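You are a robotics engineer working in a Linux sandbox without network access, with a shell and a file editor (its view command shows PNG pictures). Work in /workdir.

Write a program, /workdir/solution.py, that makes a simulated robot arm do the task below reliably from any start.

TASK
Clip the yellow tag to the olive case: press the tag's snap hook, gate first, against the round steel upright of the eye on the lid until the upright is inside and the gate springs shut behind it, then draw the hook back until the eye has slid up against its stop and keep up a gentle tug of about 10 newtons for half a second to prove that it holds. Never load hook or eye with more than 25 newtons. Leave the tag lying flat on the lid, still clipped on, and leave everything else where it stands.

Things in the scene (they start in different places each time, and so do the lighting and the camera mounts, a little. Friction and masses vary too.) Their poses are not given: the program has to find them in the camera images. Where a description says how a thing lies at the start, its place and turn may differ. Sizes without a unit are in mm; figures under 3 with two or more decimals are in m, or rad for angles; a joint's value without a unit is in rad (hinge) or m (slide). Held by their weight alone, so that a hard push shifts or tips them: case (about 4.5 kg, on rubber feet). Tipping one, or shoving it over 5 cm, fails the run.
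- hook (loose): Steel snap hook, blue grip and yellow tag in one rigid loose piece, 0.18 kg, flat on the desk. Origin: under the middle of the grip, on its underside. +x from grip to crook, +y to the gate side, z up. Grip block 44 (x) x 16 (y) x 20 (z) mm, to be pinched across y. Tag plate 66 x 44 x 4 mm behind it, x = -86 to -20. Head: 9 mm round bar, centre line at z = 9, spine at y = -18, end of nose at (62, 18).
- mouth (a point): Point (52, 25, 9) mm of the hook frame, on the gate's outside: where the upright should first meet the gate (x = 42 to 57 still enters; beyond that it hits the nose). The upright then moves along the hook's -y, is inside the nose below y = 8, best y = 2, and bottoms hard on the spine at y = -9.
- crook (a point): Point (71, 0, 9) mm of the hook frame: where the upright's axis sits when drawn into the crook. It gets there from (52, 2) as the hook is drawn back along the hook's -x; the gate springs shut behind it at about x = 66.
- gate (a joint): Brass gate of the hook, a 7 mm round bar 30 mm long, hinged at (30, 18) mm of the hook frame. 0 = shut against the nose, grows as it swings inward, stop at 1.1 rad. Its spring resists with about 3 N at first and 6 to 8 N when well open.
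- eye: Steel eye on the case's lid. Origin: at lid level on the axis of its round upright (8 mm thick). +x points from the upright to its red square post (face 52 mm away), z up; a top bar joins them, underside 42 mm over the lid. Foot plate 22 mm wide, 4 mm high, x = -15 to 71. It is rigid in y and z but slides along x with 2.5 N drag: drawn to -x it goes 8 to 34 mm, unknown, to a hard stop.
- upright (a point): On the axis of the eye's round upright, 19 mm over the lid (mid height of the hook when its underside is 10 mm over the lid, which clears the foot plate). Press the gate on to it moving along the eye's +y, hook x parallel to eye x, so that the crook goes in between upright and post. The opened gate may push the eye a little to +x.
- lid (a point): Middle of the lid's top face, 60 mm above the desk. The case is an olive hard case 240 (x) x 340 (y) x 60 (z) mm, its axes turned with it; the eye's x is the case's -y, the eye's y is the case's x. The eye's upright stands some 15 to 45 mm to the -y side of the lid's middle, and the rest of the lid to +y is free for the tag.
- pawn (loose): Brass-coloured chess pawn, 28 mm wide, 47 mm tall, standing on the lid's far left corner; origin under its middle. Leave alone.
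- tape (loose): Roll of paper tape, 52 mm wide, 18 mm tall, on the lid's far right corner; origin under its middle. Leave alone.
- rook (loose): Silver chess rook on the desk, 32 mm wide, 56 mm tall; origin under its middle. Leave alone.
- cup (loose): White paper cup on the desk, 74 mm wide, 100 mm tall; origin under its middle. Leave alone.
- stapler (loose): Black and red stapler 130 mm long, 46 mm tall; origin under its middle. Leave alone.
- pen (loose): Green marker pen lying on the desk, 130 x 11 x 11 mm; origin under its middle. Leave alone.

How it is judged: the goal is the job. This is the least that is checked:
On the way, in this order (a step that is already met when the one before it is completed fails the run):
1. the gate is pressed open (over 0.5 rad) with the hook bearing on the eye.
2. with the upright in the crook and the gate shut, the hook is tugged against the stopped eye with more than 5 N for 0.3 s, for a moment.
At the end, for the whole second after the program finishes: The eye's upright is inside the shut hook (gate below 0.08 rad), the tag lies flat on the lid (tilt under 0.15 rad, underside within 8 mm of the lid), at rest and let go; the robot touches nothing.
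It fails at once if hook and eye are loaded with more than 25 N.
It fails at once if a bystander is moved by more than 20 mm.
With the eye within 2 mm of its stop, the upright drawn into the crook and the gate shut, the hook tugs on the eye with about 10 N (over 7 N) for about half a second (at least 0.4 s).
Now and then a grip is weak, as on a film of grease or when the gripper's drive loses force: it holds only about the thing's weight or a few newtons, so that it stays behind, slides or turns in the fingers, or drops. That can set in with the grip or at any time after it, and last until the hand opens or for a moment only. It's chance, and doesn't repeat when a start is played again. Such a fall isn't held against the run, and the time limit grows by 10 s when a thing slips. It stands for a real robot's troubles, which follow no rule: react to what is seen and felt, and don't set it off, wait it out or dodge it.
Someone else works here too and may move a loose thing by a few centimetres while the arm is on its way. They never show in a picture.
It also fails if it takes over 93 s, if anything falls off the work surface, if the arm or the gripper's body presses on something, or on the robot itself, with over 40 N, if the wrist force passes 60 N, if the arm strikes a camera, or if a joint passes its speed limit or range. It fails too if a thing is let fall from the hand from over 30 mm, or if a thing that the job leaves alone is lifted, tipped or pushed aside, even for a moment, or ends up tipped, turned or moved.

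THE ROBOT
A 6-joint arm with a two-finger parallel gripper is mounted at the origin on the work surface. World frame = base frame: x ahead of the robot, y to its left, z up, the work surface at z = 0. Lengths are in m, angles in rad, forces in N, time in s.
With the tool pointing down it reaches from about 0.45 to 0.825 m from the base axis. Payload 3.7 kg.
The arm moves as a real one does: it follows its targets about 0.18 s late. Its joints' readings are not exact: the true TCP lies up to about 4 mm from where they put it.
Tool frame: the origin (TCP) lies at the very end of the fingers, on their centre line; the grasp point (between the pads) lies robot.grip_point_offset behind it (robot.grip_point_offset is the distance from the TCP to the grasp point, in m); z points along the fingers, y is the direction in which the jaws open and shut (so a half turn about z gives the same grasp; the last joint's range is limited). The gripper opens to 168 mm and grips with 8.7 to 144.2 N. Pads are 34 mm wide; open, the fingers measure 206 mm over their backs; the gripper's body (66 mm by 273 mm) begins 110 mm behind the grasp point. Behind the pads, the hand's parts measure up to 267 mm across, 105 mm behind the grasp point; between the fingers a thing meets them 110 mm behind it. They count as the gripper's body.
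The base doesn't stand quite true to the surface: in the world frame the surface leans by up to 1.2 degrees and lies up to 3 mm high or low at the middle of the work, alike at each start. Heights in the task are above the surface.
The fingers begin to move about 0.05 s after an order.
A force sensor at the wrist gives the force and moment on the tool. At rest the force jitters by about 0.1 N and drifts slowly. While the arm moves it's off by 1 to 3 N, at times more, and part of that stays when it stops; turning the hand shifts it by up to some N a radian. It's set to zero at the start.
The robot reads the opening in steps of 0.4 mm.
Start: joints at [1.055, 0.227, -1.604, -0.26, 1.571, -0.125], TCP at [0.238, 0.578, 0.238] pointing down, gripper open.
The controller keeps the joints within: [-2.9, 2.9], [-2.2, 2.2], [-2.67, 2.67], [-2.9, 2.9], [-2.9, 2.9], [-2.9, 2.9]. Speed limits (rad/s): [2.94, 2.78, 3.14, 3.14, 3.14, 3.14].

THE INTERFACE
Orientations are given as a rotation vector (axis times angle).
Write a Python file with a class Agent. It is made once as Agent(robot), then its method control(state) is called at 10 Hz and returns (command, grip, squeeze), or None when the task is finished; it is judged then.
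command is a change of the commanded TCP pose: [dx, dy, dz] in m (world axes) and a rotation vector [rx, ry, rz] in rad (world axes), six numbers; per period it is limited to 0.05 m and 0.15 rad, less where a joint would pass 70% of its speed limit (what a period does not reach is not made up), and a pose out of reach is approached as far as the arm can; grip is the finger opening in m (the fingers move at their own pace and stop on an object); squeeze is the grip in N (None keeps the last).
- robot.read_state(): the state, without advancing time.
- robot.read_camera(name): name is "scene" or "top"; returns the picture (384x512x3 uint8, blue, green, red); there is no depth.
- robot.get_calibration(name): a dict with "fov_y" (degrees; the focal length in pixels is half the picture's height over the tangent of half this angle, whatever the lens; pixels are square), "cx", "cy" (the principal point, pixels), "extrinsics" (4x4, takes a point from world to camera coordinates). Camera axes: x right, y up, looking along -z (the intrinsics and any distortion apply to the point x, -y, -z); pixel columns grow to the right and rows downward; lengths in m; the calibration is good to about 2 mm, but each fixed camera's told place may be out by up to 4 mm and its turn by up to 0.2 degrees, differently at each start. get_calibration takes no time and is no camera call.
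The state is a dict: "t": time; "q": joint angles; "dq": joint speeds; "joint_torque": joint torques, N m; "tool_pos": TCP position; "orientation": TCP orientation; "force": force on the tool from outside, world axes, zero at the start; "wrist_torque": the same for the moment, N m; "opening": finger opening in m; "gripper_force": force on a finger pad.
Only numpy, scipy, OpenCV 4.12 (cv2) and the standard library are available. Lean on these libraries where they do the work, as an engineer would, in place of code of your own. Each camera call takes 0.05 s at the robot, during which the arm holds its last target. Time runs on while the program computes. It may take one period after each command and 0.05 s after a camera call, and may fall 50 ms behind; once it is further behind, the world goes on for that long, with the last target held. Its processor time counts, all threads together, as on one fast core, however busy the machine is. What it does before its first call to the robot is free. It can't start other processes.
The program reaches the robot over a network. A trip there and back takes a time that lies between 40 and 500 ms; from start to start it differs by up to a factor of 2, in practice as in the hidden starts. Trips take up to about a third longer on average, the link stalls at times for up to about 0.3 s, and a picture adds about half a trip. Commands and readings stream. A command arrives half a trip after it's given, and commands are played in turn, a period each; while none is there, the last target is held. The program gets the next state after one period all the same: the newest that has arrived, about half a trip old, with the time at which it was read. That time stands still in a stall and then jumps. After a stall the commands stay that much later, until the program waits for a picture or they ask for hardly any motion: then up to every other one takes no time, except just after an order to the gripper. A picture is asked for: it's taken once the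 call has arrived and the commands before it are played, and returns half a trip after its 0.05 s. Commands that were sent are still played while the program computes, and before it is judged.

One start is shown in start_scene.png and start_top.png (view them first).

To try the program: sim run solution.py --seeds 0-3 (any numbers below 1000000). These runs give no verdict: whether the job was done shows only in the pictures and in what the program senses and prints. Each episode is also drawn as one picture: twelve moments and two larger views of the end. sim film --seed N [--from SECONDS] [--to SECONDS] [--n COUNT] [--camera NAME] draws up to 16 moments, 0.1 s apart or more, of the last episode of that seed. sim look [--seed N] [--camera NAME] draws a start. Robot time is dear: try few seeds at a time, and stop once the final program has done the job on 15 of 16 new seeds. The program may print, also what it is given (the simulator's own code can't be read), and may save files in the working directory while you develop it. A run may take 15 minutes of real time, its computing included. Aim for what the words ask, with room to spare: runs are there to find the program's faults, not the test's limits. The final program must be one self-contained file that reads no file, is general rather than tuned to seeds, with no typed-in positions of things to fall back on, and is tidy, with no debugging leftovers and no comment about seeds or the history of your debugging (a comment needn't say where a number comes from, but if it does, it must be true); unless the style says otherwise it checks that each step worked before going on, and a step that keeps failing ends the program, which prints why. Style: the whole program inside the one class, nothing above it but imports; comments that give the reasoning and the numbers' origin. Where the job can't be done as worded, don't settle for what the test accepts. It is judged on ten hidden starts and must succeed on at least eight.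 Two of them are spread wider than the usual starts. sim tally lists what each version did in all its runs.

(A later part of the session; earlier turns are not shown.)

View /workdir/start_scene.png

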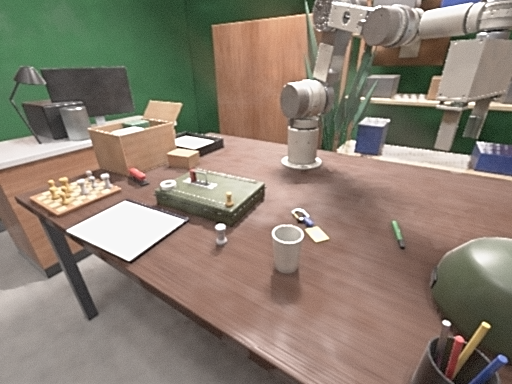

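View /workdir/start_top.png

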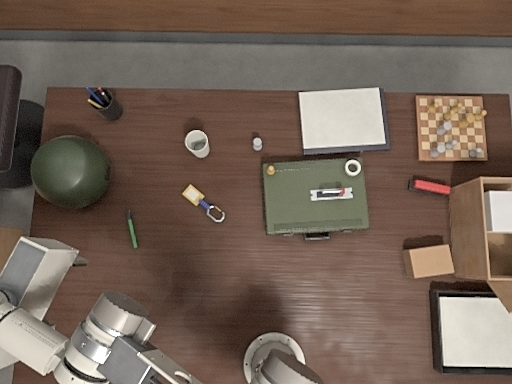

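```bash
cd /workdir/dev; cat > explore.py <<'E'
import numpy as np, cv2, pickle
from scipy.spatial.transform import Rotation as R
class Agent:
    def __init__(s, robot):
        s.r=robot; s.st=robot.read_state(); s.log=[]; s.pics=[]; s.grip=.05; s.ph=''
        M=R.from_rotvec(s.st['orientation']).as_matrix()
        s.cmd=np.r_[s.st['tool_pos'],np.arctan2(M[1,0],M[0,0])]; s.job=s.run()
    def control(s, st):
        s.st=st; old=s.cmd.copy()
        try: next(s.job)
        except StopIteration:
            pickle.dump(dict(log=s.log,pics=s.pics,top_cal=s.r.get_calibration('top'),scene_cal=s.r.get_calibration('scene')),open('/workdir/dev/ex.pkl','wb')); return None
        s.log.append((s.ph,st,s.cmd.copy())); d=s.cmd-old
        return [*d[:3],0,0,d[3]],s.grip,24
    def wait(s,n):
        for _ in range(n): yield
    def move(s,g,v=.2):
        a=s.cmd.copy();g=np.array(g);n=int(max(np.linalg.norm((g-a)[:3])/v,abs(g[3]-a[3])/.6)*10)+3
        for i in range(1,n+1):
            s.cmd=a+(g-a)*(1-np.cos(np.pi*i/n))/2; yield
        yield from s.wait(6)
    def pic(s): s.pics.append((s.ph,s.st,s.r.read_camera('top'),s.r.read_camera('scene')))
    def guard(s,d,v,L,F):
        d=np.array(d);f0=s.st['force'].copy()
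        for i in range(int(L/v*10)):
            if -(s.st['force']-f0)@d>F: break
            s.cmd[:3]+=d*v/10; yield
        yield from s.wait(8)
    def run(s):
        h=np.array([.5252,.2482,0,-1.408+np.pi]); e=np.array([.5159,-.1336,.06,-1.525+np.pi])
        at=lambda p,x,y,z: p+[-np.cos(p[3])*x+np.sin(p[3])*y,-np.sin(p[3])*x-np.cos(p[3])*y,z,0]
        s.ph='hover'; yield from s.move(at(h,-.004,0,.16)); s.pic()
        yield from s.move(at(h,-.004,0,.045)); s.pic()
        yield from s.move(at(h,-.004,0,.014))
        s.ph='touch'; yield from s.guard([0,0,-1],.004,.03,2.5)
        s.ph='up'; z=s.st['tool_pos'][2]; yield from s.move(at(h,-.004,0,z+.006)); s.pic()
        s.ph='close'; s.grip=0; yield from s.wait(12); s.pic()
        s.ph='lift'; yield from s.move(at(h,-.004,0,.095)); s.pic()
        s.ph='carry'; yield from s.move(at(e,-.056,-.045,.095)); s.pic()
        yield from s.move(at(e,-.056,-.045,.078))
        s.ph='lid'; yield from s.guard([0,0,-1],.004,.03,2.5); s.pic()
        z=s.st['tool_pos'][2]-.06+.010
        s.ph='up'; yield from s.move(at(e,-.056,-.038,z)); s.pic()
        ex=at(e,1,0,0)-e;ey=at(e,0,1,0)-e
        s.ph='press'; yield from s.guard(ey[:3],.005,.037,10); s.pic()
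        s.ph='draw'; yield from s.guard(-ex[:3],.004,.015,8); 
        s.ph='draw2'; yield from s.guard(-ex[:3],.003,.05,6); s.pic()
E
cd ..; sim run dev/explore.py --seeds 3; cd dev; python3 -c "
from common import *
d=pickle.load(open('ex.pkl','rb'))
for i,(ph,st,c) in enumerate(d['log']):
    if i%2==0 or ph in('touch','close','lid'): print(ph,'%.2f'%st['t'],(c[:3]*1e3).round(1),((st['tool_pos']-c[:3])*1e3).round(1),st['force'].round(1),round(st['opening']*1e3,1),round(st['gripper_force']))
cv2.imwrite('../a.png',np.vstack([np.hstack([cv2.resize(p[2][120:290,120:370],None,fx=2,fy=2,interpolation=cv2.INTER_CUBIC) for p in (d['pics']*2)[i*3:i*3+3]]) for i in range(4)]))
cv2.imwrite('../b.png',np.vstack([np.hstack([cv2.resize(p[3][100:270,130:380],None,fx=2,fy=2,interpolation=cv2.INTER_CUBIC) for p in (d['pics']*2)[i*3:i*3+3]]) for i in range(4)]))
"; python3 -c "import matplotlib"
```

View /workdir/a.png

View /workdir/b.png

```text
seed 3: ran (60.31 s)
  peaks (forces smoothed over 0.04 s; joint_speed as a share of its limit): {'wrist_N': 15.75, 'joint_speed': 0.26}; upsets: ['hook was moved 25 mm at 4.1 s']
seed 3 drawn, picture: /workdir/pics/film_13_3.png
1 run
hover 0.00 [239.  576.2 237.6] [-1.1  1.3  0.3] [0. 0. 0.] 167.9 0
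hover 0.15 [247.9 566.1 235.2] [-10.1  11.4   2.8] [-0.   0.  -0.2] 165.3 0
hover 0.34 [265.2 546.4 230.5] [-25.7  29.3   7.3] [-1.   0.2 -0.5] 138.4 0
hover 0.55 [289.8 518.5 223.8] [-40.8  46.7  11.4] [-0.3  0.8  0.5] 105.8 0
hover 0.75 [320.2 484.1 215.6] [-53.5  61.6  15.3] [-0.6  0.7  0. ] 74.8 0
hover 0.94 [354.3 445.3 206.3] [-64.3  74.1  18.5] [-1.   0.1 -0.4] 51.2 0
hover 1.14 [390.2 404.6 196.5] [-70.1  81.   20.3] [-0.4  0.5 -1.4] 50.1 0
hover 1.34 [425.5 364.6 186.9] [-71.5  82.8  20.9] [ 0.1 -0.3  1.2] 50.1 0
hover 1.55 [458.  327.7 178.1] [-66.9  77.6  19.7] [ 0.2 -1.8 -0.8] 50.1 0
hover 1.75 [485.7 296.2 170.6] [-59.4  69.3  18.7] [ 0.7 -1.1  0.9] 50.1 0
hover 1.94 [506.8 272.3 164.8] [-49.6  57.8  15.8] [ 1.2 -2.6 -0.6] 50.1 0
hover 2.13 [520.  257.3 161.2] [-37.3  41.8  10.8] [-0.6 -1.3 -0. ] 50.1 0
hover 2.34 [524.6 252.1 160. ] [-19.6  21.3   5.8] [ 0.6 -0.1 -1. ] 50.1 0
hover 2.54 [524.6 252.1 160. ] [-6.1  6.   2.1] [-0.3 -1.1 -0.1] 50.1 0
hover 2.75 [524.6 252.1 160. ] [-0.8  1.1  0.7] [-0.1 -0.3 -0.9] 50.1 0
hover 2.93 [524.6 252.1 160. ] [-0.2  1.   0.8] [-0.2 -0.2 -0.3] 50.1 0
hover 3.62 [524.6 252.1 143.2] [ 0.2  0.4 17.4] [-0.3 -0.4 -0.6] 50.1 0
hover 3.83 [524.6 252.1 102.5] [ 1.6  0.9 57.4] [0.1 0.2 0.9] 50.1 0
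hover 4.02 [524.6 252.1  61.8] [ 1.9  0.9 79.4] [ 0.6 -1.   1. ] 50.1 0
hover 4.22 [524.6 252.1  45. ] [ 1.4  0.8 56.6] [ 2.  -0.2 -0.5] 50.1 0
hover 4.42 [524.6 252.1  45. ] [-0.2  0.3 17.1] [-0.   0.3 -1.4] 50.1 0
hover 4.61 [524.6 252.1  45. ] [-1.1 -0.   1. ] [-0.3  0.  -1.6] 50.1 0
hover 4.81 [524.6 252.1  45. ] [0.9 0.6 1.8] [-0.4  0.3 -0.3] 50.1 0
hover 5.49 [524.6 252.1  29.5] [ 0.3  0.4 16.1] [-0.2  0.2 -0.7] 50.1 0
hover 5.69 [524.6 252.1  14. ] [ 1.   0.6 30.1] [-0.4  0.1  0.9] 50.1 0
hover 5.89 [524.6 252.1  14. ] [ 0.5  0.5 13.7] [-0.8  1.2  0.1] 50.1 0
hover 6.09 [524.6 252.1  14. ] [-1.5 -0.3 -0.5] [-0.5  0.  -1.6] 50.1 0
hover 6.29 [524.6 252.1  14. ] [0.2 0.3 0.6] [-0.2 -0.  -0. ] 50.1 0
touch 6.38 [524.6 252.1  13.6] [0.3 0.4 1.2] [-0.1 -0.1 -0.2] 50.1 0
touch 6.48 [524.6 252.1  13.2] [0.4 0.4 1.6] [-0.3 -0.  -0.1] 50.1 0
touch 6.59 [524.6 252.1  12.8] [0.4 0.4 2. ] [-0.1  0.  -0. ] 50.1 0
touch 6.69 [524.6 252.1  12.4] [0.5 0.4 2.5] [-0.4  0.3 -0.2] 50.1 0
touch 6.79 [524.6 252.1  12. ] [0.7 0.5 2.9] [-0.2  0.2  0. ] 50.1 0
touch 6.89 [524.6 252.1  11.6] [0.6 0.5 2.7] [-0.3 -0.1 -0.6] 50.1 0
touch 6.98 [524.6 252.1  11.2] [0.5 0.4 2.5] [-0.4  0.1 -0.4] 50.1 0
touch 7.08 [524.6 252.1  10.8] [0.4 0.4 2.3] [-0.3 -0.4 -0.2] 50.1 0
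touch 7.18 [524.6 252.1  10.4] [0.4 0.4 2.3] [-0.3 -0.2 -0.4] 50.1 0
touch 7.29 [524.6 252.1  10. ] [0.3 0.3 2.2] [-0.6 -0.5 -0.5] 50.1 0
touch 7.32 [524.6 252.1   9.6] [0.3 0.3 2.5] [-0.5 -0.2 -0.5] 50.1 0
touch 7.47 [524.6 252.1   9.2] [0.3 0.3 2.3] [-0.5 -1.   0.7] 50.1 1
touch 7.59 [524.6 252.1   8.8] [0.3 0.3 2.3] [-1.  -1.2  1.2] 50.1 1
touch 7.68 [524.6 252.1   8.4] [0.3 0.3 2.4] [-1.  -0.8  1.6] 50.1 1
touch 7.79 [524.6 252.1   8. ] [0.3 0.3 2.4] [-1.  -1.   1.3] 50.1 1
touch 7.89 [524.6 252.1   7.6] [0.3 0.3 2.3] [-0.9 -0.9  1.5] 50.1 1
touch 7.99 [524.6 252.1   7.2] [0.3 0.3 2.3] [-1.1 -0.8  1.7] 50.1 1
touch 8.09 [524.6 252.1   7.2] [0.3 0.3 1.9] [-1.3 -0.8  3.4] 50.1 2
touch 8.17 [524.6 252.1   7.2] [0.5 0.4 1.8] [-2.1 -1.1  6. ] 50.1 3
touch 8.29 [524.6 252.1   7.2] [0.7 0.5 1.7] [-3.  -1.2 10.5] 50.1 6
touch 8.39 [524.6 252.1   7.2] [1.  0.6 1.6] [-3.6 -1.9 13.9] 50.1 7
touch 8.49 [524.6 252.1   7.2] [1.1 0.6 1.6] [-4.2 -1.8 14.5] 50.1 8
touch 8.58 [524.6 252.1   7.2] [1.1 0.6 1.6] [-3.8 -1.6 14.3] 50.1 8
touch 8.68 [524.6 252.1   7.2] [1.1 0.6 1.6] [-4.  -1.4 14.3] 50.1 8
touch 8.79 [524.6 252.1   7.2] [1.1 0.6 1.6] [-3.9 -1.5 14.5] 50.1 8
up 8.88 [524.6 252.1   9.1] [ 1.1  0.6 -0.3] [-4.1 -1.8 14.4] 50.1 8
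up 9.09 [524.6 252.1  14.8] [ 1.1  0.6 -6. ] [-4.1 -1.7 14.4] 50.1 8
up 9.29 [524.6 252.1  14.8] [ 0.6  0.4 -5.7] [0.6 0.3 2.2] 50.1 1
up 9.49 [524.6 252.1  14.8] [-0.1  0.2 -1.2] [-0.2 -0.3  0.4] 50.1 0
up 9.68 [524.6 252.1  14.8] [-0.1  0.2  0.1] [-0.3 -0.3 -0.6] 50.1 0
close 9.78 [524.6 252.1  14.8] [-0.3  0.1 -0. ] [-0.4 -0.1 -0.5] 50.1 0
close 10.40 [524.6 252.1  14.8] [0.2 0.3 0.5] [-0.4 -0.2 -0.5] 50.1 0
close 10.49 [524.6 252.1  14.8] [0.2 0.3 0.5] [-0.6 -0.3 -0.3] 49.4 0
close 10.59 [524.6 252.1  14.8] [0.2 0.3 0.5] [-3.  -0.7  0.4] 38.1 1
close 10.70 [524.6 252.1  14.8] [0.2 0.3 0.5] [-0.6 -0.5 -0.9] 21.7 0
close 10.80 [524.6 252.1  14.8] [0.2 0.3 0.5] [-0.5 -0.3 -1.2] 14.6 24
close 10.90 [524.6 252.1  14.8] [0.2 0.3 0.5] [-0.4 -0.7 -1.5] 14.6 24
close 11.00 [524.6 252.1  14.8] [0.2 0.3 0.5] [-0.2 -0.5 -1.5] 14.6 24
close 11.08 [524.6 252.1  14.8] [0.2 0.4 0.5] [-0.1 -0.4 -1.6] 14.6 24
close 11.20 [524.6 252.1  14.8] [0.2 0.4 0.5] [-0.3 -0.4 -1.4] 14.6 24
close 11.30 [524.6 252.1  14.8] [0.2 0.4 0.5] [-0.3 -0.5 -1.6] 14.6 24
close 11.38 [524.6 252.1  14.8] [0.2 0.4 0.5] [-0.4 -0.4 -1.5] 14.6 24
lift 12.07 [524.6 252.1  29.9] [  0.2   0.4 -14.6] [-0.3 -0.6 -1.6] 14.6 24
lift 12.26 [524.6 252.1  63.8] [  0.7   0.5 -46.8] [-3.4 -2.8 17.8] 6.0 15
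lift 12.47 [524.6 252.1  91. ] [ -1.1  -0.1 -57.8] [-1.1 -0.8 -1.9] 0.4 0
lift 12.68 [524.6 252.1  95. ] [  0.9   0.5 -27.1] [0.  0.9 0.5] 0.4 0
lift 12.87 [524.6 252.1  95. ] [ 1.9  0.8 -3.9] [-0.4  0.   0.8] 0.4 0
lift 13.07 [524.6 252.1  95. ] [ 0.1  0.3 -0.4] [-0.5 -0.4 -0.7] 0.4 0
carry 13.27 [524.2 250.1  95.4] [ 0.2  2.2 -0.9] [-0.4 -0.1 -0.8] 0.4 0
carry 13.93 [521.5 234.1  98.3] [ 3.3 18.4 -2.7] [-0.1  0.3 -0.9] 0.4 0
carry 14.12 [516.3 203.5 103.8] [ 8.  46.3 -7.3] [-1.1  1.5 -0.6] 0.4 0
carry 14.32 [509.2 161.5 111.4] [ 12.2  72.3 -12.5] [ 0.2  1.1 -0.4] 0.4 0
carry 14.52 [500.9 112.2 120.3] [ 16.   91.3 -15.6] [-0.5  1.3 -0.4] 0.4 0
carry 14.72 [492.1  60.3 129.7] [ 18.1 101.9 -17.2] [-1.6  0.5  0.1] 0.4 0
carry 14.92 [483.7  10.9 138.6] [ 18.5 102.6 -17.1] [-0.8 -1.1 -1.7] 0.4 0
carry 14.93 [476.6 -31.1 146.2] [ 24.9 140.4 -23.9] [-1.6 -0.4  0.1] 0.4 0
carry 15.31 [471.4 -61.6 151.7] [ 18.2  97.5 -15.3] [-0.5  1.   0.2] 0.4 0
carry 15.51 [468.7 -77.7 154.6] [ 13.7  84.4 -15.8] [ 1.   0.5 -1. ] 0.4 0
carry 15.72 [468.4 -79.7 155. ] [ 8.1 45.1 -7.6] [ 0.7 -1.2 -0.2] 0.4 0
carry 15.91 [468.4 -79.7 155. ] [ 2.4 18.2 -3.8] [-0.3 -0.8 -1.1] 0.4 0
carry 16.12 [468.4 -79.7 155. ] [ 0.5  3.5 -0.4] [-0.8 -1.1 -0.4] 0.4 0
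carry 16.32 [468.4 -79.7 150.8] [0.2 1.5 4.3] [-0.4 -0.  -0.2] 0.4 0
carry 17.03 [468.4 -79.7 138. ] [ 0.2  0.4 17.5] [-0.7  0.2 -0.6] 0.4 0
carry 17.24 [468.4 -79.7 138. ] [ 1.5 -0.  12.2] [-0.2 -0.7 -0.6] 0.4 0
carry 17.43 [468.4 -79.7 138. ] [-0.6  0.7  0.6] [-0.7 -0.1 -1.8] 0.4 0
carry 17.64 [468.4 -79.7 138. ] [0.3 0.4 0.6] [ 0.   0.  -0.4] 0.4 0
lid 17.73 [468.4 -79.7 137.6] [0.3 0.4 0.9] [-0.   0.  -0.5] 0.4 0
lid 17.84 [468.4 -79.7 137.2] [0.3 0.4 1.3] [ 0.   0.1 -0.4] 0.4 0
lid 17.92 [468.4 -79.7 136.8] [0.2 0.4 1.7] [ 0.1  0.2 -0.4] 0.4 0
lid 18.03 [468.4 -79.7 136.4] [0.3 0.4 2.1] [-0.1 -0.2 -0.3] 0.4 0
lid 18.14 [468.4 -79.7 136. ] [0.4 0.3 2.5] [ 0.1 -0.5 -0.4] 0.4 0
lid 18.24 [468.4 -79.7 135.6] [0.5 0.3 2.7] [ 0.4 -0.3 -0.1] 0.4 0
lid 18.32 [468.4 -79.7 135.2] [0.4 0.3 2.7] [ 0.5 -0.1  0.1] 0.4 0
lid 18.43 [468.4 -79.7 134.8] [0.3 0.3 2.3] [ 0.2 -0.4 -0.2] 0.4 0
lid 18.54 [468.4 -79.7 134.4] [0.2 0.3 2.1] [ 0.1 -0.4 -0.4] 0.4 0
lid 18.64 [468.4 -79.7 134. ] [0.2 0.3 2.1] [ 0.1 -0.2 -0.5] 0.4 0
lid 18.74 [468.4 -79.7 133.6] [0.2 0.3 2.1] [-0.1  0.1 -0.6] 0.4 0
lid 18.82 [468.4 -79.7 133.2] [0.2 0.3 2.2] [ 0.   0.  -0.5] 0.4 0
lid 18.93 [468.4 -79.7 132.8] [0.2 0.3 2.1] [-0.1 -0.2 -0.3] 0.4 0
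lid 19.02 [468.4 -79.7 132.4] [0.2 0.3 2.1] [ 0.  -0.3 -0.3] 0.4 0
lid 19.13 [468.4 -79.7 132. ] [0.2 0.4 2.1] [-0.2  0.1 -0.5] 0.4 0
lid 19.24 [468.4 -79.7 131.6] [0.2 0.3 2.1] [-0.3 -0.2 -0.1] 0.4 0
lid 19.34 [468.4 -79.7 131.2] [0.2 0.4 2.1] [-0.3 -0.3  0. ] 0.4 0
lid 19.43 [468.4 -79.7 130.8] [0.2 0.3 2.2] [-0.6 -0.4  0.1] 0.4 0
lid 19.52 [468.4 -79.7 130.4] [0.2 0.3 2.2] [ 0.1 -0.4 -0.4] 0.4 0
lid 19.62 [468.4 -79.7 130. ] [0.2 0.3 2.2] [-0.2 -0.4 -0.4] 0.4 0
lid 19.73 [468.4 -79.7 129.6] [0.2 0.3 2.2] [-0.1 -0.1 -0. ] 0.4 0
lid 19.84 [468.4 -79.7 129.2] [0.2 0.3 2.1] [ 0.2 -0.1 -0.1] 0.4 0
lid 19.94 [468.4 -79.7 128.8] [0.2 0.3 2.1] [-0.2  0.1  0.1] 0.4 0
lid 20.02 [468.4 -79.7 128.4] [0.2 0.3 2.2] [-0.2  0.4  0.2] 0.4 0
lid 20.14 [468.4 -79.7 128. ] [0.2 0.3 2.1] [-0.4  0.  -0.5] 0.4 0
lid 20.23 [468.4 -79.7 127.6] [0.2 0.3 2.1] [-0.6  0.  -0.1] 0.4 0
lid 20.34 [468.4 -79.7 127.2] [0.2 0.3 2.1] [-0.8 -0.  -0.2] 0.4 0
lid 20.43 [468.4 -79.7 126.8] [0.2 0.3 2.1] [-0.6 -0.  -0.4] 0.4 0
lid 20.54 [468.4 -79.7 126.4] [0.2 0.3 2.1] [-0.1 -0.  -0.4] 0.4 0
lid 20.64 [468.4 -79.7 126. ] [0.2 0.3 2.1] [-0.3  0.  -0.5] 0.4 0
lid 20.73 [468.4 -79.7 125.6] [0.2 0.3 2.1] [-0.8 -0.2 -0.2] 0.4 0
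lid 20.82 [468.4 -79.7 125.2] [0.2 0.3 2.2] [-0.5 -0.  -0.6] 0.4 0
lid 20.94 [468.4 -79.7 124.8] [0.2 0.3 2.1] [ 0.   0.1 -0.3] 0.4 0
lid 21.02 [468.4 -79.7 124.4] [0.2 0.3 2.2] [-0.3  0.3 -0.8] 0.4 0
lid 21.12 [468.4 -79.7 124. ] [0.2 0.3 2.2] [-0.2  0.  -0.3] 0.4 0
lid 21.24 [468.4 -79.7 123.6] [0.2 0.3 2.1] [-0.5  0.1 -0. ] 0.4 0
lid 21.34 [468.4 -79.7 123.2] [0.2 0.3 2.1] [-0.3 -0.1 -0.4] 0.4 0
lid 21.43 [468.4 -79.7 122.8] [0.2 0.3 2.1] [-0.1 -0.1 -0.3] 0.4 0
lid 21.53 [468.4 -79.7 122.4] [0.2 0.3 2.1] [-0.2 -0.2 -0.3] 0.4 0
lid 21.63 [468.4 -79.7 122. ] [0.2 0.3 2.1] [-0.4 -0.2 -0.3] 0.4 0
lid 21.73 [468.4 -79.7 121.6] [0.2 0.3 2.1] [ 0.1 -0.1  0.1] 0.4 0
lid 21.83 [468.4 -79.7 121.2] [0.2 0.3 2.1] [-0.2 -0.2  0.3] 0.4 0
lid 21.94 [468.4 -79.7 120.8] [0.2 0.3 2.1] [-0.2  0.1  0.1] 0.4 0
lid 22.04 [468.4 -79.7 120.4] [0.2 0.3 2.1] [ 0.2  0.1 -0.4] 0.4 0
lid 22.14 [468.4 -79.7 120. ] [0.2 0.3 2.1] [-0.2 -0.3 -0.5] 0.4 0
lid 22.22 [468.4 -79.7 119.6] [0.2 0.3 2.2] [-0.4 -0.2 -0.4] 0.4 0
lid 22.32 [468.4 -79.7 119.2] [0.2 0.3 2.2] [-0.1  0.1 -0.1] 0.4 0
lid 22.44 [468.4 -79.7 118.8] [0.2 0.3 2.1] [-0.2  0.1 -0.1] 0.4 0
lid 22.52 [468.4 -79.7 118.4] [0.2 0.3 2.2] [-0.  -0.3  0.2] 0.4 0
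lid 22.63 [468.4 -79.7 118. ] [0.2 0.3 2.2] [-0.2 -0.1 -0. ] 0.4 0
lid 22.74 [468.4 -79.7 117.6] [0.2 0.3 2.1] [0.2 0.  0. ] 0.4 0
lid 22.83 [468.4 -79.7 117.2] [0.2 0.3 2.2] [-0.2  0.  -0.4] 0.4 0
lid 22.94 [468.4 -79.7 116.8] [0.2 0.3 2.1] [0.1 0.1 0.2] 0.4 0
lid 23.03 [468.4 -79.7 116.4] [0.2 0.3 2.2] [ 0.3 -0.2 -0.1] 0.4 0
lid 23.14 [468.4 -79.7 116. ] [0.2 0.4 2.1] [ 0.  -0.  -0.2] 0.4 0
lid 23.23 [468.4 -79.7 115.6] [0.2 0.4 2.2] [ 0.4  0.3 -0.2] 0.4 0
lid 23.33 [468.4 -79.7 115.2] [0.2 0.4 2.2] [ 0.5 -0.2 -0.3] 0.4 0
lid 23.43 [468.4 -79.7 114.8] [0.2 0.4 2.2] [ 0.3 -0.2 -0.7] 0.4 0
lid 23.53 [468.4 -79.7 114.4] [0.2 0.4 2.2] [ 0.   0.  -0.6] 0.4 0
lid 23.64 [468.4 -79.7 114. ] [0.2 0.4 2.1] [ 0.1  0.2 -0.5] 0.4 0
lid 23.73 [468.4 -79.7 113.6] [0.2 0.4 2.2] [-0.1  0.2 -0.4] 0.4 0
lid 23.84 [468.4 -79.7 113.2] [0.2 0.4 2.1] [-0.4  0.5 -0.1] 0.4 0
lid 23.94 [468.4 -79.7 112.8] [0.2 0.4 2.1] [-0.2  0.4  0. ] 0.4 0
lid 24.02 [468.4 -79.7 112.4] [0.2 0.4 2.2] [-0.   0.5  0.1] 0.4 0
lid 24.14 [468.4 -79.7 112. ] [0.2 0.4 2.1] [-0.2  0.2 -0.4] 0.4 0
lid 24.23 [468.4 -79.7 111.6] [0.2 0.4 2.2] [-0.4  0.2 -0.2] 0.4 0
lid 24.34 [468.4 -79.7 111.2] [0.2 0.4 2.1] [-0.4  0.4 -0.6] 0.4 0
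lid 24.43 [468.4 -79.7 110.8] [0.2 0.4 2.2] [-0.6  0.1 -0.1] 0.4 0
lid 24.52 [468.4 -79.7 110.4] [0.2 0.4 2.2] [-0.3 -0.  -0.2] 0.4 0
lid 24.64 [468.4 -79.7 110. ] [0.2 0.4 2.1] [-0.2 -0.2 -0.2] 0.4 0
lid 24.73 [468.4 -79.7 109.6] [0.2 0.4 2.2] [-0.2 -0.2 -0.3] 0.4 0
lid 24.84 [468.4 -79.7 109.2] [0.2 0.4 2.1] [-0.2  0.1 -0.7] 0.4 0
lid 24.92 [468.4 -79.7 108.8] [0.2 0.4 2.2] [-0.3  0.  -0.4] 0.4 0
lid 25.04 [468.4 -79.7 108.4] [0.2 0.4 2.1] [-0.2  0.7 -0.2] 0.4 0
lid 25.13 [468.4 -79.7 108. ] [0.2 0.4 2.2] [-0.2  0.5 -0.5] 0.4 0
lid 25.22 [468.4 -79.7 108. ] [0.2 0.4 1.8] [ 0.1  0.4 -0.5] 0.4 0
lid 25.34 [468.4 -79.7 108. ] [0.2 0.4 1.3] [-0.3  0.1 -0.3] 0.4 0
lid 25.43 [468.4 -79.7 108. ] [0.2 0.4 1. ] [-0.4  0.2 -0.2] 0.4 0
lid 25.54 [468.4 -79.7 108. ] [0.2 0.4 0.6] [-0.2  0.1 -0.5] 0.4 0
lid 25.64 [468.4 -79.7 108. ] [0.2 0.4 0.5] [-0.1  0.1 -0.6] 0.4 0
lid 25.74 [468.4 -79.7 108. ] [0.3 0.4 0.6] [-0.3  0.2 -0.4] 0.4 0
lid 25.84 [468.4 -79.7 108. ] [0.3 0.4 0.6] [-0.2  0.1 -0.6] 0.4 0
lid 25.92 [468.4 -79.7 108. ] [0.3 0.4 0.6] [-0.2  0.2 -0.4] 0.4 0
up 26.04 [470.1 -79.6 110.6] [-1.5  0.3 -2.1] [-0.2  0.  -0.5] 0.4 0
up 26.71 [475.4 -79.4 118.6] [ -6.7   0.1 -10. ] [-0.   0.  -0.4] 0.4 0
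up 26.91 [475.4 -79.4 118.6] [-4.9  0.2 -7.1] [-0.2  0.  -1.1] 0.4 0
up 27.11 [475.4 -79.4 118.6] [ 0.   0.2 -0. ] [ 0.3 -0.2 -0.3] 0.4 0
up 27.32 [475.4 -79.4 118.6] [0.  0.4 0.3] [-0.4 -0.4 -0.6] 0.4 0
press 27.96 [476.4 -79.4 118.6] [-0.8  0.4  0.5] [-0.4 -0.6 -0.6] 0.4 0
press 28.17 [477.4 -79.3 118.6] [-1.5  0.3  0.7] [-0.2 -0.4 -0.9] 0.4 0
press 28.36 [478.4 -79.3 118.6] [-1.5  0.2  1.2] [-0.3 -0.3 -0.3] 0.4 0
press 28.55 [479.4 -79.2 118.6] [-1.8  0.3  0.6] [-0.1  0.  -0.7] 0.4 0
press 28.77 [480.4 -79.2 118.6] [-1.8  0.3  0.6] [-0.1  0.1 -0.3] 0.4 0
press 28.96 [481.4 -79.1 118.6] [-1.8  0.3  0.5] [-0.1 -0.1 -0.6] 0.4 0
press 29.14 [482.4 -79.1 118.6] [-1.9  0.3  0.5] [-0.3  0.2 -0.4] 0.4 0
press 29.36 [483.4 -79.  118.6] [-1.8  0.3  0.6] [-0.5 -0.2 -0.2] 0.4 0
press 29.56 [484.4 -79.  118.6] [-1.8  0.3  0.6] [ 0.  -0.  -0.4] 0.4 0
press 29.77 [485.4 -78.9 118.6] [-1.8  0.3  0.5] [ 0.   0.2 -0.6] 0.4 0
press 29.96 [486.4 -78.9 118.6] [-1.8  0.3  0.5] [-0.3 -0.1  0.1] 0.4 0
press 30.14 [487.4 -78.8 118.6] [-1.9  0.3  0.5] [-0.1 -0.1  0. ] 0.4 0
press 30.37 [488.4 -78.8 118.6] [-1.8  0.3  0.5] [-0.1 -0.3 -0.5] 0.4 0
press 30.56 [489.4 -78.8 118.6] [-1.8  0.3  0.5] [-0.2 -0.5 -0.7] 0.4 0
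press 30.74 [490.4 -78.7 118.6] [-1.9  0.3  0.5] [-0.2 -0.  -0.3] 0.4 0
press 30.96 [491.4 -78.7 118.6] [-1.8  0.3  0.5] [-0.3  0.2  0. ] 0.4 0
press 31.16 [492.4 -78.6 118.6] [-1.8  0.3  0.5] [-0.2 -0.2 -0.1] 0.4 0
press 31.34 [493.4 -78.6 118.6] [-2.   0.3  0.5] [-0.1  0.  -0.5] 0.4 0
press 31.56 [494.4 -78.5 118.6] [-1.9  0.3  0.5] [-0.3  0.2 -0.7] 0.4 0
press 31.75 [495.4 -78.5 118.6] [-1.9  0.3  0.5] [-0.  -0.4 -0.5] 0.4 0
press 31.94 [496.4 -78.4 118.6] [-2.   0.3  0.5] [-0.1 -0.3 -0.7] 0.4 0
press 32.17 [497.4 -78.4 118.6] [-1.8  0.3  0.5] [-0.3 -0.1 -0.5] 0.4 0
press 32.36 [498.4 -78.3 118.6] [-1.9  0.3  0.5] [-0.7 -0.3 -0.7] 0.4 0
press 32.54 [499.4 -78.3 118.6] [-2.   0.3  0.5] [-0.8 -0.3 -0.7] 0.4 0
press 32.75 [500.3 -78.3 118.6] [-1.9  0.3  0.5] [-0.5  0.1 -0. ] 0.4 0
press 32.97 [501.3 -78.2 118.6] [-1.8  0.3  0.5] [-0.2 -0.3 -0.3] 0.4 0
press 33.17 [502.3 -78.2 118.6] [-1.8  0.3  0.5] [-0.3  0.3 -0.2] 0.4 0
press 33.36 [503.3 -78.1 118.6] [-1.9  0.3  0.5] [-0.1 -0.4 -0.2] 0.4 0
press 33.56 [504.3 -78.1 118.6] [-1.9  0.3  0.5] [-0.3 -0.5 -0.2] 0.4 0
press 33.76 [505.3 -78.  118.6] [-1.9  0.3  0.5] [-0.1 -0.1 -0.7] 0.4 0
press 33.95 [506.3 -78.  118.6] [-1.9  0.3  0.5] [-0.1 -0.1 -0.9] 0.4 0
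press 34.16 [507.3 -77.9 118.6] [-1.9  0.3  0.5] [-0.1 -0.1 -0.6] 0.4 0
press 34.36 [508.3 -77.9 118.6] [-1.9  0.3  0.5] [ 0.1  0.1 -0.3] 0.4 0
press 34.56 [509.3 -77.8 118.6] [-1.9  0.3  0.5] [-0.   0.3 -0.7] 0.4 0
press 34.75 [510.3 -77.8 118.6] [-1.9  0.3  0.5] [-0.1 -0.  -0.4] 0.4 0
press 34.96 [511.3 -77.8 118.6] [-1.9  0.3  0.5] [ 0.   0.  -0.4] 0.4 0
press 35.17 [512.3 -77.7 118.6] [-1.8  0.3  0.5] [-0.5 -0.3 -0.6] 0.4 0
press 35.36 [512.3 -77.7 118.6] [-0.9  0.3  0.5] [-0.3 -0.1 -0.3] 0.4 0
press 35.57 [512.3 -77.7 118.6] [0.  0.4 0.5] [-0.2  0.1 -0.1] 0.4 0
press 35.76 [512.3 -77.7 118.6] [0.2 0.4 0.5] [-0.2 -0.3 -0.2] 0.4 0
press 35.97 [512.3 -77.7 118.6] [0.2 0.4 0.6] [-0.3 -0.3 -0.4] 0.4 0
draw 36.67 [512.3 -76.9 118.6] [ 0.3 -0.4  0.6] [-0.3 -0.3 -0.1] 0.4 0
draw 36.85 [512.3 -76.1 118.6] [ 0.3 -1.1  0.6] [-0.4 -0.2 -0.4] 0.4 0
draw 36.95 [512.2 -75.3 118.6] [ 0.4 -1.6  0.6] [-0.1 -0.2 -0.4] 0.4 0
draw 37.27 [512.2 -74.5 118.6] [ 0.6 -1.4  0.6] [ 0.2 -0.1 -0.1] 0.4 0
draw 37.46 [512.2 -73.7 118.6] [ 0.5 -1.7  0.5] [ 0.3 -0.3  0.1] 0.4 0
draw 37.67 [512.1 -72.9 118.6] [ 0.4 -1.6  0.5] [ 0.2 -0.4 -0.3] 0.4 0
draw 37.85 [512.1 -72.1 118.6] [ 0.3 -1.7  0.5] [-0.2 -0.5 -0.4] 0.4 0
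draw 38.06 [512.  -71.3 118.6] [ 0.2 -1.6  0.5] [-0.6 -0.1 -0.3] 0.4 0
draw 38.27 [512.  -70.5 118.6] [ 0.2 -1.6  0.5] [-0.4 -0.8 -0.4] 0.4 0
draw 38.44 [512.  -69.7 118.6] [ 0.2 -1.7  0.4] [-0.4 -0.5 -0.4] 0.4 0
draw 38.67 [511.9 -68.9 118.6] [ 0.3 -1.6  0.5] [-0.1 -0.4 -0.1] 0.4 0
draw 38.84 [511.9 -68.1 118.6] [ 0.3 -1.7  0.5] [-0.2 -0.4 -0.5] 0.4 0
draw 39.06 [511.9 -67.3 118.6] [ 0.3 -1.7  0.5] [-0.  -0.1 -0. ] 0.4 0
draw 39.25 [511.8 -66.5 118.6] [ 0.3 -1.7  0.5] [0.  0.1 0. ] 0.4 0
draw 39.46 [511.8 -65.7 118.6] [ 0.3 -1.7  0.5] [-0.   0.1 -0.4] 0.4 0
draw 39.66 [511.8 -64.9 118.6] [ 0.3 -1.7  0.5] [-0.2  0.1  0. ] 0.4 0
draw 39.86 [511.7 -64.1 118.6] [ 0.3 -1.7  0.5] [-0.4 -0.3 -0.1] 0.4 0
draw 40.06 [511.7 -63.3 118.6] [ 0.3 -1.7  0.5] [-0.4 -0.3 -0.3] 0.4 0
draw 40.26 [511.7 -62.9 118.6] [ 0.3 -1.3  0.5] [-0.3  0.1 -0.3] 0.4 0
draw 40.47 [511.7 -62.9 118.6] [ 0.3 -0.4  0.5] [-0.2 -0.5 -0.5] 0.4 0
draw 40.66 [511.7 -62.9 118.6] [0.2 0.2 0.5] [-0.1 -0.4 -0.2] 0.4 0
draw 40.85 [511.7 -62.9 118.6] [0.2 0.3 0.5] [-0.5 -0.2 -0.3] 0.4 0
draw2 41.06 [511.6 -62.6 118.6] [0.2 0.  0.5] [-0.6 -0.3 -0.3] 0.4 0
draw2 41.26 [511.6 -62.  118.6] [ 0.3 -0.6  0.5] [-0.6 -0.4 -0.4] 0.4 0
draw2 41.47 [511.6 -61.4 118.6] [ 0.3 -0.9  0.5] [-0.3 -0.4 -0.1] 0.4 0
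draw2 41.66 [511.6 -60.8 118.6] [ 0.3 -0.9  0.5] [-0.4 -0.  -0.3] 0.4 0
draw2 41.87 [511.5 -60.2 118.6] [ 0.3 -0.9  0.5] [-0.2 -0.4 -0. ] 0.4 0
draw2 42.05 [511.5 -59.6 118.6] [ 0.3 -0.9  0.5] [-0.5 -0.5 -0.3] 0.4 0
draw2 42.26 [511.5 -59.  118.6] [ 0.3 -0.9  0.5] [-0.5 -0.7 -0.6] 0.4 0
draw2 42.47 [511.5 -58.4 118.6] [ 0.3 -0.8  0.5] [-0.4 -0.2 -0.8] 0.4 0
draw2 42.65 [511.4 -57.8 118.6] [ 0.3 -0.9  0.5] [-0.3  0.2 -0.4] 0.4 0
draw2 42.86 [511.4 -57.2 118.6] [ 0.3 -0.9  0.5] [-0.2  0.1 -0.8] 0.4 0
draw2 43.07 [511.4 -56.6 118.6] [ 0.3 -0.8  0.5] [-0.5 -0.3 -0.9] 0.4 0
draw2 43.26 [511.3 -56.  118.6] [ 0.3 -0.9  0.5] [-0.1  0.  -0.2] 0.4 0
draw2 43.47 [511.3 -55.4 118.6] [ 0.3 -0.8  0.5] [-0.4 -0.3 -0. ] 0.4 0
draw2 43.67 [511.3 -54.8 118.6] [ 0.3 -0.8  0.5] [-0.3 -0.6 -0.4] 0.4 0
draw2 43.85 [511.3 -54.2 118.6] [ 0.3 -0.9  0.5] [-0.5 -0.2 -0.3] 0.4 0
draw2 44.07 [511.2 -53.6 118.6] [ 0.3 -0.8  0.5] [-0.6 -0.2 -0.4] 0.4 0
draw2 44.26 [511.2 -53.  118.6] [ 0.3 -0.9  0.5] [-0.4  0.  -0.4] 0.4 0
draw2 44.47 [511.2 -52.4 118.6] [ 0.3 -0.8  0.5] [-0.5 -0.  -0.3] 0.4 0
draw2 44.66 [511.2 -51.8 118.6] [ 0.3 -0.9  0.5] [-0.3 -0.3 -0.5] 0.4 0
draw2 44.87 [511.1 -51.2 118.6] [ 0.3 -0.8  0.5] [-0.3 -0.2 -0.5] 0.4 0
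draw2 45.06 [511.1 -50.6 118.6] [ 0.3 -0.9  0.6] [-0.5 -0.2 -0.6] 0.4 0
draw2 45.26 [511.1 -50.  118.6] [ 0.3 -0.9  0.5] [-0.1 -0.3 -0.7] 0.4 0
draw2 45.44 [511.  -49.4 118.6] [ 0.3 -0.9  0.5] [-0.1  0.2 -0.8] 0.4 0
draw2 45.66 [511.  -48.8 118.6] [ 0.3 -0.9  0.5] [-0.4  0.1 -0.4] 0.4 0
draw2 45.85 [511.  -48.2 118.6] [ 0.3 -0.9  0.5] [-0.2  0.1 -0.4] 0.4 0
draw2 46.06 [511.  -47.6 118.6] [ 0.3 -0.9  0.5] [-0.2 -0.3 -0.5] 0.4 0
draw2 46.26 [510.9 -47.  118.6] [ 0.3 -0.9  0.5] [-0.4 -0.2 -0.5] 0.4 0
draw2 46.45 [510.9 -46.4 118.6] [ 0.3 -0.9  0.5] [-0.2 -0.5 -0.4] 0.4 0
draw2 46.66 [510.9 -45.8 118.6] [ 0.3 -0.9  0.5] [-0.2 -0.4 -0.4] 0.4 0
draw2 46.87 [510.8 -45.2 118.6] [ 0.3 -0.8  0.5] [ 0.2 -0.2 -0.4] 0.4 0
draw2 47.06 [510.8 -44.6 118.6] [ 0.3 -0.9  0.5] [ 0.  -0.2 -0.3] 0.4 0
draw2 47.26 [510.8 -44.  118.6] [ 0.3 -0.9  0.5] [ 0.1 -0.5 -0.4] 0.4 0
draw2 47.45 [510.8 -43.4 118.6] [ 0.3 -0.9  0.5] [-0.1 -0.2 -0.3] 0.4 0
draw2 47.66 [510.7 -42.8 118.6] [ 0.3 -0.9  0.5] [-0.3 -0.6 -0.5] 0.4 0
draw2 47.86 [510.7 -42.2 118.6] [ 0.3 -0.9  0.5] [-0.1 -0.3 -0.3] 0.4 0
draw2 48.05 [510.7 -41.6 118.6] [ 0.3 -0.9  0.5] [-0.3 -0.3 -0.6] 0.4 0
draw2 48.27 [510.7 -41.  118.6] [ 0.3 -0.8  0.5] [-0.2 -0.2 -0.3] 0.4 0
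draw2 48.45 [510.6 -40.4 118.6] [ 0.3 -0.9  0.5] [-0.1  0.4 -0.5] 0.4 0
draw2 48.64 [510.6 -39.8 118.6] [ 0.3 -0.9  0.5] [-0.5  0.1 -0.3] 0.4 0
draw2 48.86 [510.6 -39.2 118.6] [ 0.3 -0.9  0.5] [-0.3  0.2 -0.5] 0.4 0
draw2 49.07 [510.5 -38.6 118.6] [ 0.3 -0.8  0.5] [-0.  -0.1 -0.4] 0.4 0
draw2 49.27 [510.5 -38.  118.6] [ 0.3 -0.8  0.5] [ 0.  -0.3 -0.1] 0.4 0
draw2 49.46 [510.5 -37.4 118.6] [ 0.3 -0.9  0.5] [-0.2 -0.   0.2] 0.4 0
draw2 49.66 [510.5 -36.8 118.6] [ 0.3 -0.9  0.5] [ 0.  -0.4 -0.1] 0.4 0
draw2 49.87 [510.4 -36.2 118.6] [ 0.3 -0.8  0.5] [-0.1 -0.5 -0.3] 0.4 0
draw2 50.07 [510.4 -35.6 118.6] [ 0.3 -0.8  0.5] [-0.2 -0.4 -0.2] 0.4 0
draw2 50.27 [510.4 -35.  118.6] [ 0.3 -0.8  0.5] [-0.3 -0.4 -0.2] 0.4 0
draw2 50.47 [510.4 -34.4 118.6] [ 0.3 -0.8  0.5] [-0.2 -0.1 -0.2] 0.4 0
draw2 50.67 [510.3 -33.9 118.6] [ 0.3 -0.9  0.5] [-0.1 -0.1 -0.4] 0.4 0
draw2 50.87 [510.3 -33.3 118.6] [ 0.3 -0.9  0.5] [-0.3 -0.1 -0.7] 0.4 0
draw2 51.05 [510.3 -32.7 118.6] [ 0.3 -0.9  0.5] [-0.  -0.1 -0.4] 0.4 0
draw2 51.24 [510.2 -32.1 118.6] [ 0.3 -1.   0.5] [-0.2 -0.  -0.4] 0.4 0
draw2 51.46 [510.2 -31.5 118.6] [ 0.3 -0.9  0.5] [ 0.   0.1 -0.5] 0.4 0
draw2 51.65 [510.2 -30.9 118.6] [ 0.3 -0.9  0.5] [-0.4 -0.  -1.1] 0.4 0
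draw2 51.86 [510.2 -30.3 118.6] [ 0.3 -0.9  0.5] [-0.  -0.1 -0.6] 0.4 0
draw2 52.07 [510.1 -29.7 118.6] [ 0.3 -0.9  0.5] [-0.3 -0.  -0.7] 0.4 0
draw2 52.26 [510.1 -29.1 118.6] [ 0.3 -0.9  0.5] [-0.   0.1 -0.8] 0.4 0
draw2 52.44 [510.1 -28.5 118.6] [ 0.3 -1.   0.5] [-0.5  0.1 -0.4] 0.4 0
draw2 52.66 [510.1 -27.9 118.6] [ 0.3 -0.9  0.5] [-0.7  0.2 -0.2] 0.4 0
draw2 52.86 [510.  -27.3 118.6] [ 0.3 -0.9  0.5] [-0.2 -0.4 -0.4] 0.4 0
draw2 53.06 [510.  -26.7 118.6] [ 0.3 -0.9  0.5] [-0.3 -0.1 -0.3] 0.4 0
draw2 53.27 [510.  -26.1 118.6] [ 0.3 -0.9  0.5] [-0.2 -0.1 -0.5] 0.4 0
draw2 53.45 [509.9 -25.5 118.6] [ 0.3 -0.9  0.5] [-0.2 -0.1 -0.5] 0.4 0
draw2 53.67 [509.9 -24.9 118.6] [ 0.3 -0.9  0.5] [-0.4 -0.1 -0.5] 0.4 0
draw2 53.85 [509.9 -24.3 118.6] [ 0.3 -0.9  0.5] [-0.4 -0.4 -0.6] 0.4 0
draw2 54.06 [509.9 -23.7 118.6] [ 0.3 -0.9  0.5] [-0.4 -0.4 -0.2] 0.4 0
draw2 54.26 [509.8 -23.1 118.6] [ 0.3 -0.9  0.5] [-0.2 -0.5 -0. ] 0.4 0
draw2 54.47 [509.8 -22.5 118.6] [ 0.3 -0.9  0.5] [-0.3 -0.1  0. ] 0.4 0
draw2 54.64 [509.8 -21.9 118.6] [ 0.3 -1.   0.5] [-0.2 -0.1 -0. ] 0.4 0
draw2 54.86 [509.8 -21.3 118.6] [ 0.3 -0.9  0.5] [-0.5 -0.1 -0. ] 0.4 0
draw2 55.06 [509.7 -20.7 118.6] [ 0.3 -0.9  0.5] [-0.4 -0.2 -0.2] 0.4 0
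draw2 55.27 [509.7 -20.1 118.6] [ 0.3 -0.9  0.5] [-0.  -0.3 -0.3] 0.4 0
draw2 55.47 [509.7 -19.5 118.6] [ 0.3 -0.9  0.5] [-0.4 -0.2 -0.6] 0.4 0
draw2 55.67 [509.6 -18.9 118.6] [ 0.3 -0.9  0.5] [-0.4 -0.3 -0.1] 0.4 0
draw2 55.85 [509.6 -18.3 118.6] [ 0.3 -0.9  0.5] [-0.5 -0.3 -0.1] 0.4 0
draw2 56.05 [509.6 -17.7 118.6] [ 0.3 -0.9  0.5] [-0.3 -0.4 -0.1] 0.4 0
draw2 56.26 [509.6 -17.1 118.6] [ 0.3 -0.9  0.5] [ 0.1 -0.3 -0.6] 0.4 0
draw2 56.47 [509.5 -16.5 118.6] [ 0.3 -0.9  0.5] [-0.  -0.6 -0.9] 0.4 0
draw2 56.65 [509.5 -15.9 118.6] [ 0.3 -0.9  0.5] [-0.1 -0.3 -0.6] 0.4 0
draw2 56.85 [509.5 -15.3 118.6] [ 0.3 -0.9  0.5] [ 0.  -0.4 -0.4] 0.4 0
draw2 57.06 [509.4 -14.7 118.6] [ 0.3 -0.9  0.5] [-0.2 -0.5 -0.2] 0.4 0
draw2 57.24 [509.4 -14.1 118.6] [ 0.3 -0.9  0.5] [ 0.  -0.   0.1] 0.4 0
draw2 57.45 [509.4 -13.5 118.6] [ 0.3 -0.9  0.5] [-0.1 -0.  -0.2] 0.4 0
draw2 57.67 [509.4 -13.2 118.6] [ 0.3 -0.5  0.5] [-0.  -0.5 -0.4] 0.4 0
draw2 57.84 [509.4 -13.2 118.6] [ 0.2 -0.   0.5] [ 0.1 -0.3 -0.7] 0.4 0
draw2 58.06 [509.4 -13.2 118.6] [0.2 0.4 0.5] [-0.1 -0.2 -0.3] 0.4 0
draw2 58.27 [509.4 -13.2 118.6] [0.2 0.4 0.5] [ 0.1 -0.5 -0.1] 0.4 0
Traceback (most recent call last):
  File "<string>", line 1, in <module>
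    import matplotlib
ModuleNotFoundError: No module named 'matplotlib'
```

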